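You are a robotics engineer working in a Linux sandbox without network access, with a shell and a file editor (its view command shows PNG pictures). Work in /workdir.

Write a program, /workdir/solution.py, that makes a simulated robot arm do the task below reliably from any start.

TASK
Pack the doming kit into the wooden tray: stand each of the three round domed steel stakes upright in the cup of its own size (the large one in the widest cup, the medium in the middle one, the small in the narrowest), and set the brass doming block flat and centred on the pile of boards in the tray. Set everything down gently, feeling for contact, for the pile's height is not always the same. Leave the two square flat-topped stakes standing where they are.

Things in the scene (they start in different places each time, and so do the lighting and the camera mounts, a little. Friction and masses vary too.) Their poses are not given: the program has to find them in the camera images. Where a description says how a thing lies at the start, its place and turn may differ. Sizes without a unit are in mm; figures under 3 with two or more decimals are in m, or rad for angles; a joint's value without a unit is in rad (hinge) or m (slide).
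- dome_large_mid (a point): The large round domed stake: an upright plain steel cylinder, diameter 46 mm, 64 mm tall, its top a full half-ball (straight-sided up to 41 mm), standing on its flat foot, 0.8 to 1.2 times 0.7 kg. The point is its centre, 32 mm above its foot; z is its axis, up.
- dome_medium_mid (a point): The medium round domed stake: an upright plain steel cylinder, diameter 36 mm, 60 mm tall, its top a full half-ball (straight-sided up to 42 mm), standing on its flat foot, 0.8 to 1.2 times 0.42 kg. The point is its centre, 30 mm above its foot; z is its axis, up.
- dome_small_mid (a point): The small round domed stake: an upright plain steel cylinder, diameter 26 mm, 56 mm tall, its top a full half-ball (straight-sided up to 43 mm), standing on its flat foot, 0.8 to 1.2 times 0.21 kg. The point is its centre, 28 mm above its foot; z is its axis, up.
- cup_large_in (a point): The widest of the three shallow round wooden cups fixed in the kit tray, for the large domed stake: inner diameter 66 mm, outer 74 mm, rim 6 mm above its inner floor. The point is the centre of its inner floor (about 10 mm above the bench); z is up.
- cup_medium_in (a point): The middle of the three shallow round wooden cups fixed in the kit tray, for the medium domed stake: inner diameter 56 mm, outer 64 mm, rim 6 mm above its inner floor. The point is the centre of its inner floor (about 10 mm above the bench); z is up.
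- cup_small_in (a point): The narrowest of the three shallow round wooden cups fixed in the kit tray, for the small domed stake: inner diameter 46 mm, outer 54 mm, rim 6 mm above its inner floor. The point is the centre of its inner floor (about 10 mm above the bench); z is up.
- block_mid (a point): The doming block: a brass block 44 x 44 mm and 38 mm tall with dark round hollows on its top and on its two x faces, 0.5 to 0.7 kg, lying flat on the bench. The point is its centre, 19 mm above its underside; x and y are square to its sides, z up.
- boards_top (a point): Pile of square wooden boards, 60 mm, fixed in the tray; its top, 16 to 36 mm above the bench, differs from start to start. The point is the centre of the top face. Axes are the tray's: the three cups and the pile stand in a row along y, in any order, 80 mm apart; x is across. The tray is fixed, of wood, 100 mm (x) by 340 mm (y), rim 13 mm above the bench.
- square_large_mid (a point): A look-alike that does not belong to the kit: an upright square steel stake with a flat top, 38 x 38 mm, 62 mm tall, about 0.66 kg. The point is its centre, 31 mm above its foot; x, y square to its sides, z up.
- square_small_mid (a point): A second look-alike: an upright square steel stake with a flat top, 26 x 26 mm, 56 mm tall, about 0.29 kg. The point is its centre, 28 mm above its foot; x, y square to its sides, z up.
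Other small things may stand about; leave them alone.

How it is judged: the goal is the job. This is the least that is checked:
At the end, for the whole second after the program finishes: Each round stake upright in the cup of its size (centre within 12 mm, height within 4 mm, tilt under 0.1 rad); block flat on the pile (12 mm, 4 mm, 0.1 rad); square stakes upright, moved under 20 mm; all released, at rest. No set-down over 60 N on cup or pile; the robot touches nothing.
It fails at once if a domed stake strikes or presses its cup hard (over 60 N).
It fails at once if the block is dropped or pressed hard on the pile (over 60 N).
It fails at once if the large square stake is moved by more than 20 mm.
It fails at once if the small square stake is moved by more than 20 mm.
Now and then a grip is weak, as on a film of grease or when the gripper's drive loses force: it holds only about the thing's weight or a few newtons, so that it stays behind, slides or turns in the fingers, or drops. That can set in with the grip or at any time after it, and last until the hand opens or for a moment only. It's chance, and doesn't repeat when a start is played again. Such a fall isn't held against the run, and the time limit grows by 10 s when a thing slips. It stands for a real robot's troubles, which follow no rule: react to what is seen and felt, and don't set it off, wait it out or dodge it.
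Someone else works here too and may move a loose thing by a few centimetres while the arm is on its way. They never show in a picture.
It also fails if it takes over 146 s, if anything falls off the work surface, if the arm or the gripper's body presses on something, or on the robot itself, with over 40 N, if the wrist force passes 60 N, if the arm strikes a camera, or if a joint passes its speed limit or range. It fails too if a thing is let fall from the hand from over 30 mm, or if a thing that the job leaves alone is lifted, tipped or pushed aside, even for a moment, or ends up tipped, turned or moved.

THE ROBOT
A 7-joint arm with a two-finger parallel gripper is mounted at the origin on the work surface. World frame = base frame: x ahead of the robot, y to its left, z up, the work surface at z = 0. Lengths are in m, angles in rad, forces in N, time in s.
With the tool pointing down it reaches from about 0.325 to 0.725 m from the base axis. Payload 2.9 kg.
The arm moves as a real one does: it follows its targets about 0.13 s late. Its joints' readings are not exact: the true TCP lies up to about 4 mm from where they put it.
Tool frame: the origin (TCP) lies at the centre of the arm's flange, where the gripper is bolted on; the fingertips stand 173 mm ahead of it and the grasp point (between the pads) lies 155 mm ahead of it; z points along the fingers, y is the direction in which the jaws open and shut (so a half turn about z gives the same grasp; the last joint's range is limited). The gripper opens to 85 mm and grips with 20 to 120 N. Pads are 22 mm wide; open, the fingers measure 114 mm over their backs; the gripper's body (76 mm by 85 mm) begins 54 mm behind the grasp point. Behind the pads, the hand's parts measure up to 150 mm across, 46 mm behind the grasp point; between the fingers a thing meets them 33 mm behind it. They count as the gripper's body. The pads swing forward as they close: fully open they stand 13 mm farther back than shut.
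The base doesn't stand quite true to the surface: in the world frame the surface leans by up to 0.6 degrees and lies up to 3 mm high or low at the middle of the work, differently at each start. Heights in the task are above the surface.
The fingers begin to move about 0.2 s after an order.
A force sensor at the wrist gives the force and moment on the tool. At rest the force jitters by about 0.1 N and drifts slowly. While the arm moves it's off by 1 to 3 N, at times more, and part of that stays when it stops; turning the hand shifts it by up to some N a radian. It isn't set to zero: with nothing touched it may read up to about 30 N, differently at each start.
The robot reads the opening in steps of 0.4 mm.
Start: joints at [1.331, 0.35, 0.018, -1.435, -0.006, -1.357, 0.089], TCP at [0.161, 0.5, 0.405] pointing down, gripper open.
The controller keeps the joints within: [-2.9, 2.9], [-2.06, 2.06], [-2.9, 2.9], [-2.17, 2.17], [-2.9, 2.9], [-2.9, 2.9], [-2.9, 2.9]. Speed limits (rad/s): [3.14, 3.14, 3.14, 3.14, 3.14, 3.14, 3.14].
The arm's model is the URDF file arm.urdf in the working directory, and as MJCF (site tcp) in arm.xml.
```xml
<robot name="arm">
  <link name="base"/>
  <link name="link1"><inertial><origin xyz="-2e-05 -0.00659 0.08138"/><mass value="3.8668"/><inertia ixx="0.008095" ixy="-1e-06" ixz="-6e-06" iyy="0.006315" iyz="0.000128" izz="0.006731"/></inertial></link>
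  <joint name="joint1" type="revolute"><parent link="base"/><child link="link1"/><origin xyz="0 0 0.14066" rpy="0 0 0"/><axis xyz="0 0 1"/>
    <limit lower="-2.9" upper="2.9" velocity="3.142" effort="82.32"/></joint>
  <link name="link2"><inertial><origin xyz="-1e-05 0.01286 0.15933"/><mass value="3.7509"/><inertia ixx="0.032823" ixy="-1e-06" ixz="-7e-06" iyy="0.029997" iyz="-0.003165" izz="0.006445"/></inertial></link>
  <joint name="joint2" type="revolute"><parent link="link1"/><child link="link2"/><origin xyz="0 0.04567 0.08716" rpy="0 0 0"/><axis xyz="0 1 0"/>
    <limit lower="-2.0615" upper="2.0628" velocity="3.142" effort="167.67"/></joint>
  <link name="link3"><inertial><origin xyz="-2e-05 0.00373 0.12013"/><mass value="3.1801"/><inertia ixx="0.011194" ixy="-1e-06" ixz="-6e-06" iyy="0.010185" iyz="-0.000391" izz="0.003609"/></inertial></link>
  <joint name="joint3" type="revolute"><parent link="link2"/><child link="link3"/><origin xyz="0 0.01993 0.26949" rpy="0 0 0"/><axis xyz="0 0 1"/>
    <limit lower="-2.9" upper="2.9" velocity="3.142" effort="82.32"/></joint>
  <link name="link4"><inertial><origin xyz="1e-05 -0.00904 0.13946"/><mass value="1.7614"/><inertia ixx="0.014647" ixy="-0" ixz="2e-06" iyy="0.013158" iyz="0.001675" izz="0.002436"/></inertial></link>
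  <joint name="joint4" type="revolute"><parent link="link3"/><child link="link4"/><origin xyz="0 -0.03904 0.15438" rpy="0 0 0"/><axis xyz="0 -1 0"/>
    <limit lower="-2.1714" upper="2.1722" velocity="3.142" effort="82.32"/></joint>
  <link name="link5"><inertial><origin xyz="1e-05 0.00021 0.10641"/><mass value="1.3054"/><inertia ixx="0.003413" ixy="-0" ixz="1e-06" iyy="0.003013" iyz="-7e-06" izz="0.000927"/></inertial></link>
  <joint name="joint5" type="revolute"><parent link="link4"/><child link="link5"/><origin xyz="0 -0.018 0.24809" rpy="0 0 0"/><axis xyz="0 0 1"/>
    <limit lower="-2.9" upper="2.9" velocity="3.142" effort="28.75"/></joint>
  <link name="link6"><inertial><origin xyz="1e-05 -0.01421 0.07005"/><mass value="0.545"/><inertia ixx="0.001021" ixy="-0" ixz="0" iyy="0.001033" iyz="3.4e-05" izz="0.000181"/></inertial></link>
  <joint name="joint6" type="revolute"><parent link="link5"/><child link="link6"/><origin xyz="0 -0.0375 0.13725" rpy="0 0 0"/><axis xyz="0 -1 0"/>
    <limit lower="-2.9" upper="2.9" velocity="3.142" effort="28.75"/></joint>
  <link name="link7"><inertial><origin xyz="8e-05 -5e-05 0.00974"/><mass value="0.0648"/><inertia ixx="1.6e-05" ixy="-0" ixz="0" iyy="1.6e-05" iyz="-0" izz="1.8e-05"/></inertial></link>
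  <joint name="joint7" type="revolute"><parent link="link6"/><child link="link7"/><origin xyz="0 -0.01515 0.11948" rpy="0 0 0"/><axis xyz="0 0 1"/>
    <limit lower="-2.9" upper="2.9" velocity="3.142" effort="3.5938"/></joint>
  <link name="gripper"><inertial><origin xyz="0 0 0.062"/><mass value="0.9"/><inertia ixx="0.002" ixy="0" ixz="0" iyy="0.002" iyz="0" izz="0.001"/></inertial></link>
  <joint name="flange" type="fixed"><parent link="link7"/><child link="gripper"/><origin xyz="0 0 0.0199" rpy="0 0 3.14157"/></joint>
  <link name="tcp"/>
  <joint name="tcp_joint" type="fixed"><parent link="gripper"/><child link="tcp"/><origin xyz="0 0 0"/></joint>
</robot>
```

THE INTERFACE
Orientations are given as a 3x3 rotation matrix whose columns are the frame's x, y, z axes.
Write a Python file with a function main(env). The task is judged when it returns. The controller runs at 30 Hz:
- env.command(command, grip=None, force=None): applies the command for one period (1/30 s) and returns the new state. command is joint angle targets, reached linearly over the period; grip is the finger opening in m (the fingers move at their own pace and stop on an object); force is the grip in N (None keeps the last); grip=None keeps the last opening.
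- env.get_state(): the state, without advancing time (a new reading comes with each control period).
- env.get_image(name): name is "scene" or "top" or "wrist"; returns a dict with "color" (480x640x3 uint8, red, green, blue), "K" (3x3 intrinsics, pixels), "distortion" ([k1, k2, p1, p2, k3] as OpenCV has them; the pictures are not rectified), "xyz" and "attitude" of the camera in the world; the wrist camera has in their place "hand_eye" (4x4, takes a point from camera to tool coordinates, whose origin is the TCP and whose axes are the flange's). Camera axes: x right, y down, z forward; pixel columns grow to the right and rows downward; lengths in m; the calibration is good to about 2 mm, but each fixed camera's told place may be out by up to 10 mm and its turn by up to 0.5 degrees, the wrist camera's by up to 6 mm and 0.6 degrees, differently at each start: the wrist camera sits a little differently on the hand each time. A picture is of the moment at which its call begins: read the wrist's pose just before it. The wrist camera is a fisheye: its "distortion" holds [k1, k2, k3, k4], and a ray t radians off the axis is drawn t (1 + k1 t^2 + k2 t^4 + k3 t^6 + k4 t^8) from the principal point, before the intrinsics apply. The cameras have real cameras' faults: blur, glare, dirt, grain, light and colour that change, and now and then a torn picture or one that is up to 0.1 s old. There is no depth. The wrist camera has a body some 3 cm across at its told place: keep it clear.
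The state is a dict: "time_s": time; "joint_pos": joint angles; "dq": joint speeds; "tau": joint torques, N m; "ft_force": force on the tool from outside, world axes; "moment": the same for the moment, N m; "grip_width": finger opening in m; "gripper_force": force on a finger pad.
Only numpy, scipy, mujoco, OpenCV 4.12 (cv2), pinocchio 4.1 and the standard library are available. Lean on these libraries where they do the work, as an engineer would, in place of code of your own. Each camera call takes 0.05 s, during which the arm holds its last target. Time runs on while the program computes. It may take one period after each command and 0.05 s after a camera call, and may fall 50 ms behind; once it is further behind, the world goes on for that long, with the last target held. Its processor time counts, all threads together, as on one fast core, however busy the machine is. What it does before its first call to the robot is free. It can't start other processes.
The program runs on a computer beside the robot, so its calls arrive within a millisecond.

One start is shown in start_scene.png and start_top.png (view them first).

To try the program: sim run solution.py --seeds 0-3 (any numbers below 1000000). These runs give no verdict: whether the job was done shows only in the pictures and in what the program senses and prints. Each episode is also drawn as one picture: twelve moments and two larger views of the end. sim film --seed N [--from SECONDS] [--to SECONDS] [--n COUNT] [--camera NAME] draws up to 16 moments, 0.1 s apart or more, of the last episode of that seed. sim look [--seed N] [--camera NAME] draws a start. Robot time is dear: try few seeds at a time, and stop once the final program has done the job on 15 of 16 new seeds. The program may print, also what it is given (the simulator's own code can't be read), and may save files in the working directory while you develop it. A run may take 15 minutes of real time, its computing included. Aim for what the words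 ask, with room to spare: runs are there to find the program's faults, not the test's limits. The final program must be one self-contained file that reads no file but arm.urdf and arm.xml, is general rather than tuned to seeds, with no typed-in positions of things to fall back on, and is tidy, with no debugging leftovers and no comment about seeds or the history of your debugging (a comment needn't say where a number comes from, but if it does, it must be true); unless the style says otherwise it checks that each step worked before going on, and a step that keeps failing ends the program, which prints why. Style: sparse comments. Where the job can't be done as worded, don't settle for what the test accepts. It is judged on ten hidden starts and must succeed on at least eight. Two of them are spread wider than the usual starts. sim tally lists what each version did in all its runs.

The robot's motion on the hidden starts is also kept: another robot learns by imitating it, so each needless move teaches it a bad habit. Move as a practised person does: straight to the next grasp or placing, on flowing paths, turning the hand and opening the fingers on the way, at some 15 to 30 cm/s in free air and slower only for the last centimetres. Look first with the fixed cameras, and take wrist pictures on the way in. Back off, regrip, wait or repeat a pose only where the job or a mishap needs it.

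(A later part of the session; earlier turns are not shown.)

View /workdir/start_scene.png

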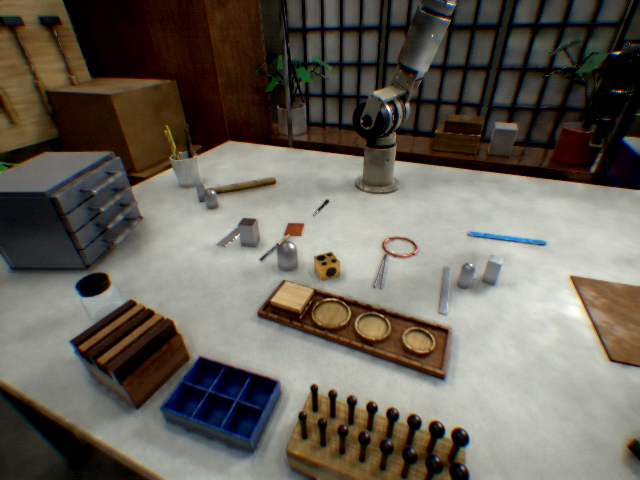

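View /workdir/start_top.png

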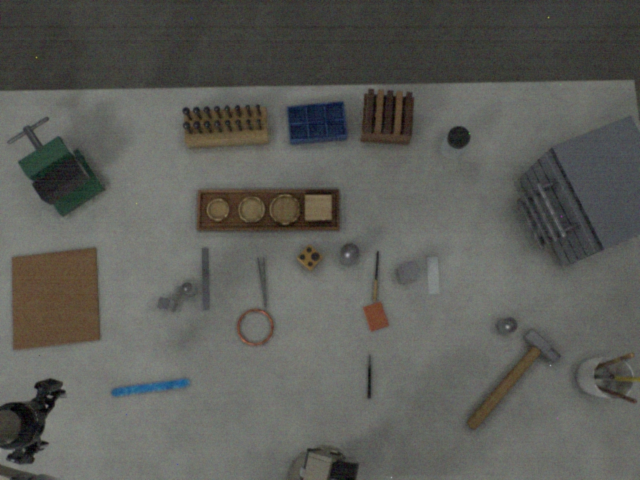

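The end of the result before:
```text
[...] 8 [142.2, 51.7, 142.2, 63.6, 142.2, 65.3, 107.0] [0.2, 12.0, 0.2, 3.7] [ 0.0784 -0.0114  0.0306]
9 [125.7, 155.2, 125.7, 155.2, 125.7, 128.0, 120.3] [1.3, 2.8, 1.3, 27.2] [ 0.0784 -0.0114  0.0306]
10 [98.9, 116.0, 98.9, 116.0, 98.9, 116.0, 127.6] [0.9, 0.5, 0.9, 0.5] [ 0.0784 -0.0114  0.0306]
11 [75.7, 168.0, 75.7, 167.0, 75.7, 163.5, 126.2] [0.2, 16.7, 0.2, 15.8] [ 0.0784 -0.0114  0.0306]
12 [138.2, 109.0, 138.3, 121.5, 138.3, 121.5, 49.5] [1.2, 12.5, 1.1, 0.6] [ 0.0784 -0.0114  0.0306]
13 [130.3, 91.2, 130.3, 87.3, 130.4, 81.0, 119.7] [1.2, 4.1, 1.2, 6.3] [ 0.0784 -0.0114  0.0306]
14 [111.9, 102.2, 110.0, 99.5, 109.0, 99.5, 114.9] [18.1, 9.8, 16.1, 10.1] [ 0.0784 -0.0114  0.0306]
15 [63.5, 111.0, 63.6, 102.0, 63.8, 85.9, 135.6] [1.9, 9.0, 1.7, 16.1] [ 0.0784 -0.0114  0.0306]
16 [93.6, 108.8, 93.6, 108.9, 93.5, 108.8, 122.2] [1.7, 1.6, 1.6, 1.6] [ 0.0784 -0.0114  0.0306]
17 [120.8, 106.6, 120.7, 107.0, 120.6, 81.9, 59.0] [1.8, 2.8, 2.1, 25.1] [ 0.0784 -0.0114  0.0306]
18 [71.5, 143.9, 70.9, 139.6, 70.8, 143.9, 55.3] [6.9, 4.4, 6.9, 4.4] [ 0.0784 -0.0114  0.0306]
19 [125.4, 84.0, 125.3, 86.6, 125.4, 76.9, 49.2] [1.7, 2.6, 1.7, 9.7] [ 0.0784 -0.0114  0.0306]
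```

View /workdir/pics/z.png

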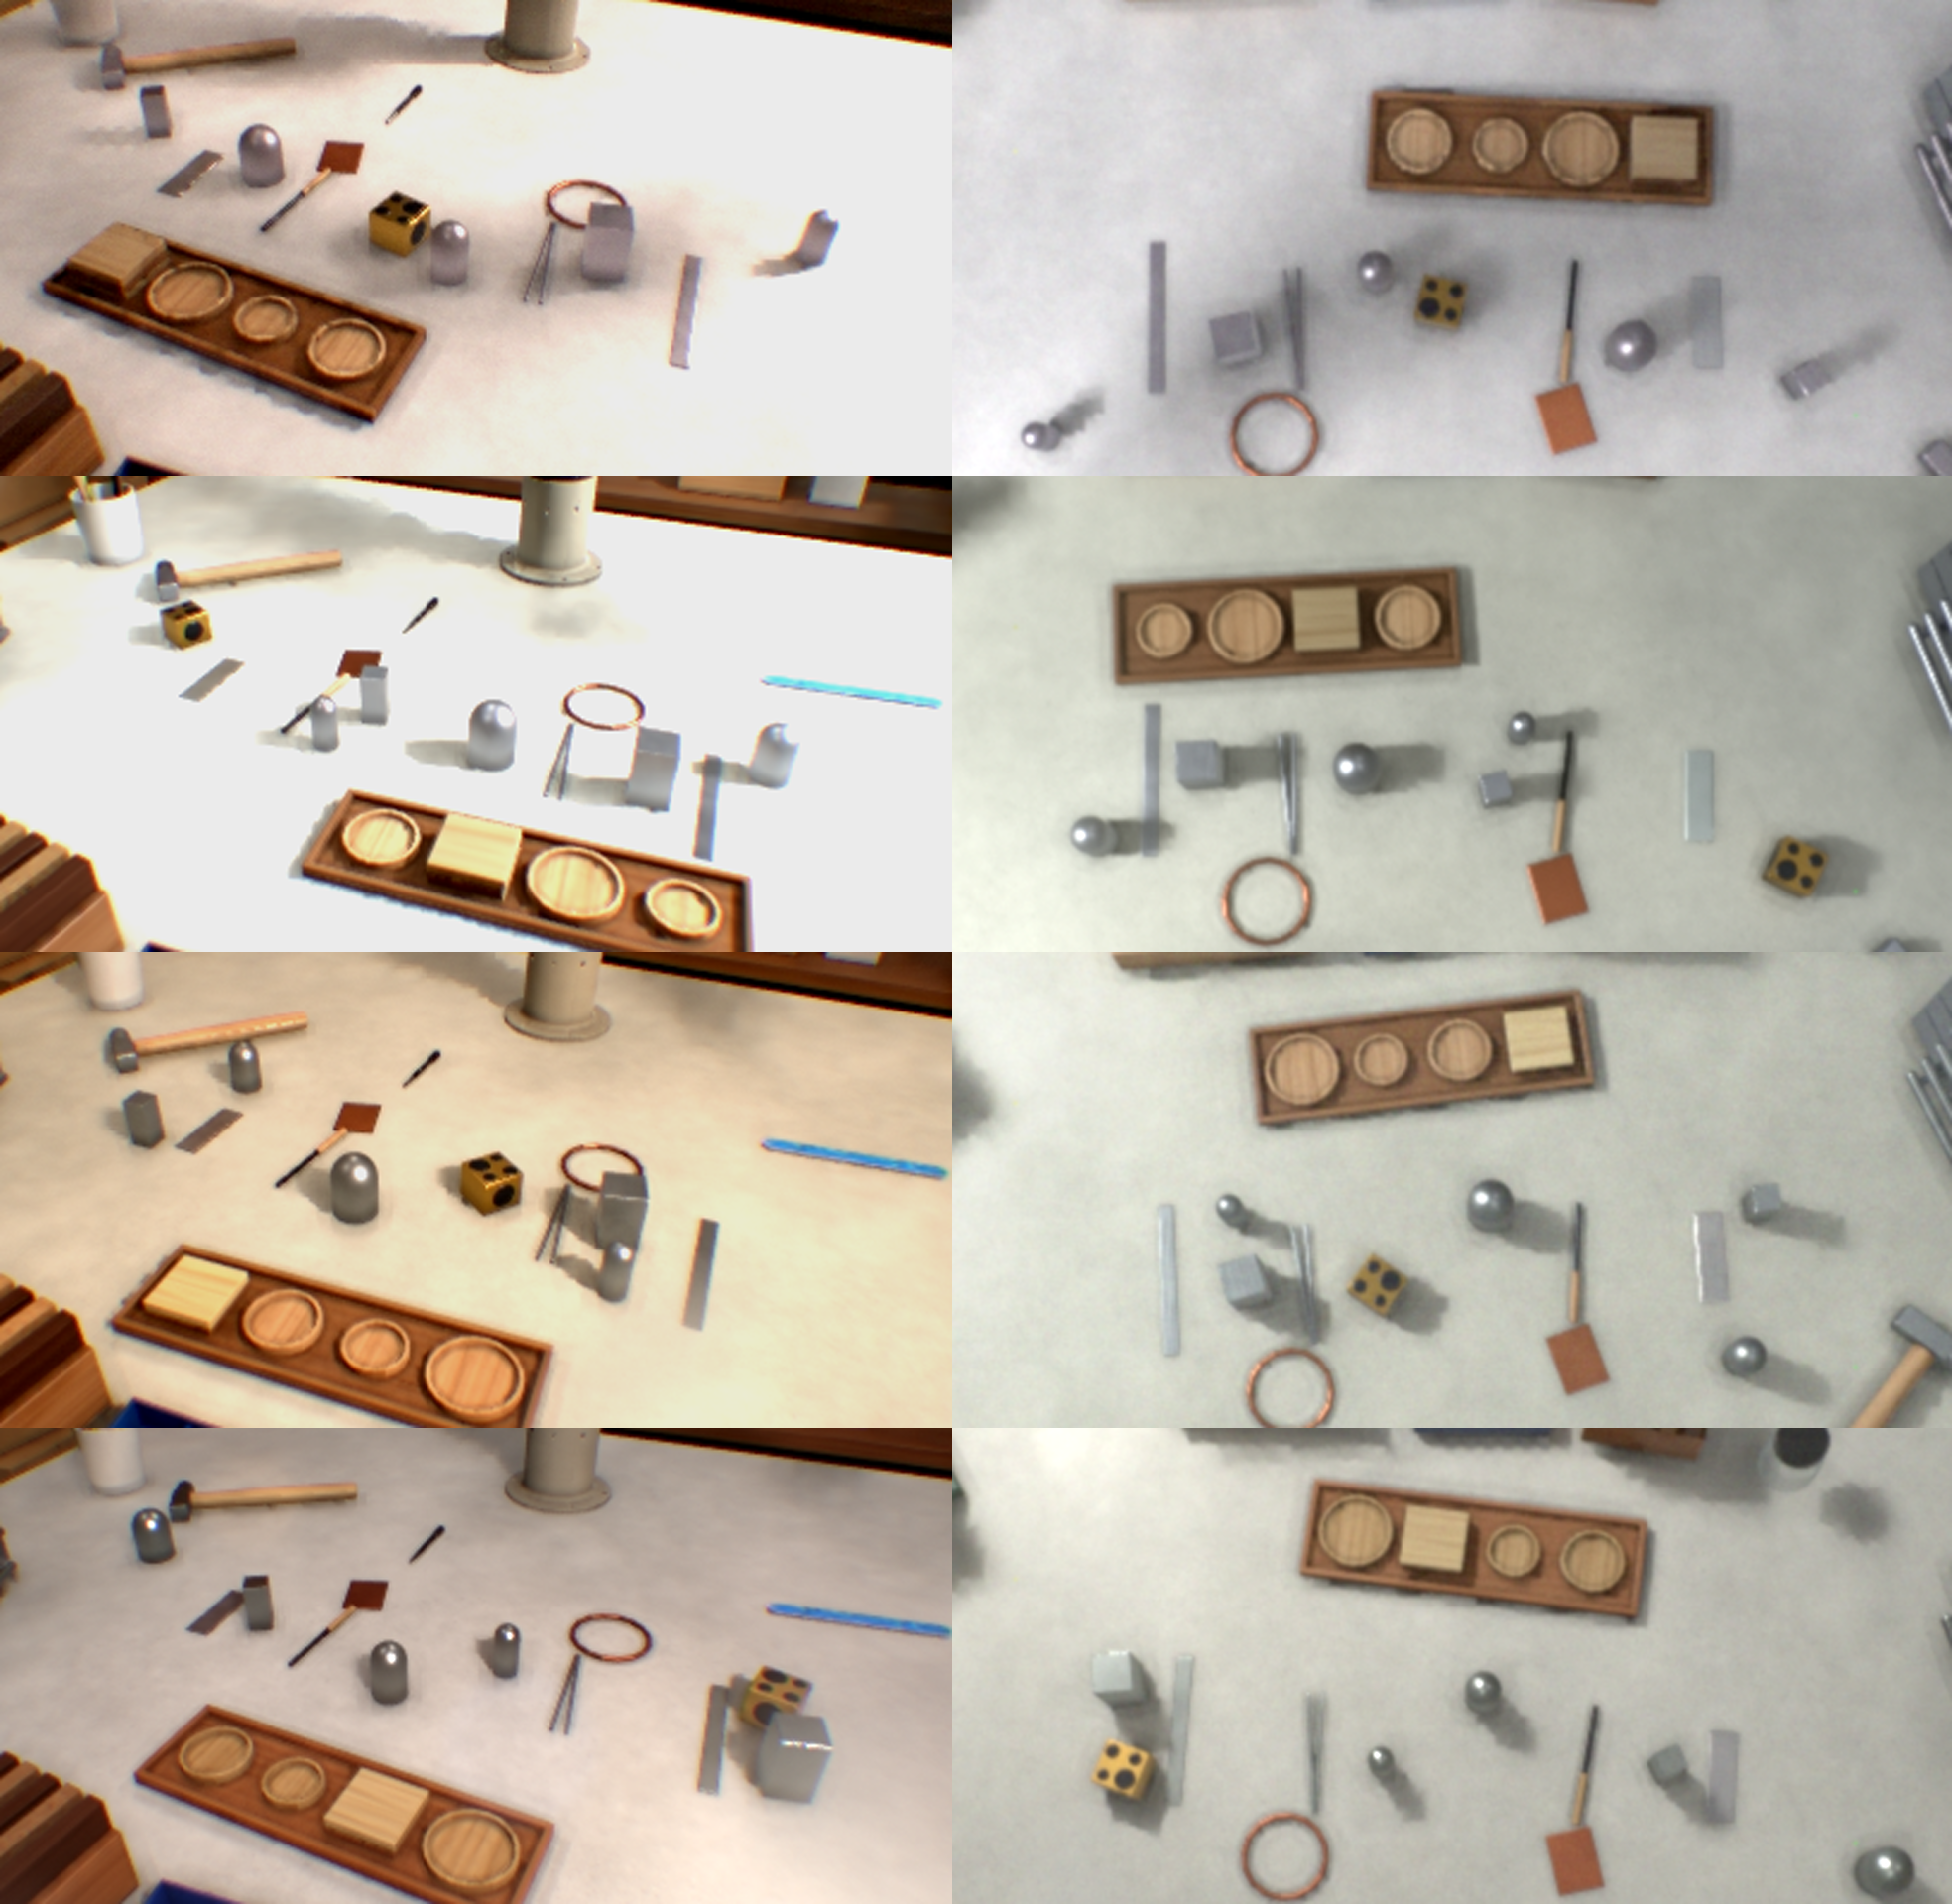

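```bash
cd /workdir; cat > dev/w.py <<'E'
import pickle,cv2,numpy as np,sys
out=[]
for i in (0,1,2,4,6,9):
    m=pickle.load(open(f'data/s{i}.pkl','rb'))['im'][6][1]
    a=(255*(m['color'][...,::-1]/np.percentile(m['color'],95)).clip(0,1)**.6).astype('u1')
    Z=3;x0,y0=160,260
    a=cv2.resize(a[y0:400,x0:490],None,fx=Z,fy=Z,interpolation=cv2.INTER_CUBIC)
    T=np.linalg.inv(m['hand_eye'])
    for s in (1,-1):
        P=np.array([[x,s*y,z] for x in(-.011,.011) for y in(.0427,.05) for z in(.1225,.160)])
        uv=cv2.fisheye.projectPoints((P@T[:3,:3].T+T[:3,3])[None],np.zeros(3),np.zeros(3),m['K'],m['distortion'])[0][0]
        for u in uv: cv2.circle(a,tuple(np.int32((u-[x0,y0]+.5)*Z)),2,(0,0,255),-1)
    out.append(a)
cv2.imwrite('pics/z.png',np.vstack([np.hstack(out[i:i+2]) for i in(0,2,4)]))
E
python dev/w.py
```

View /workdir/pics/z.png

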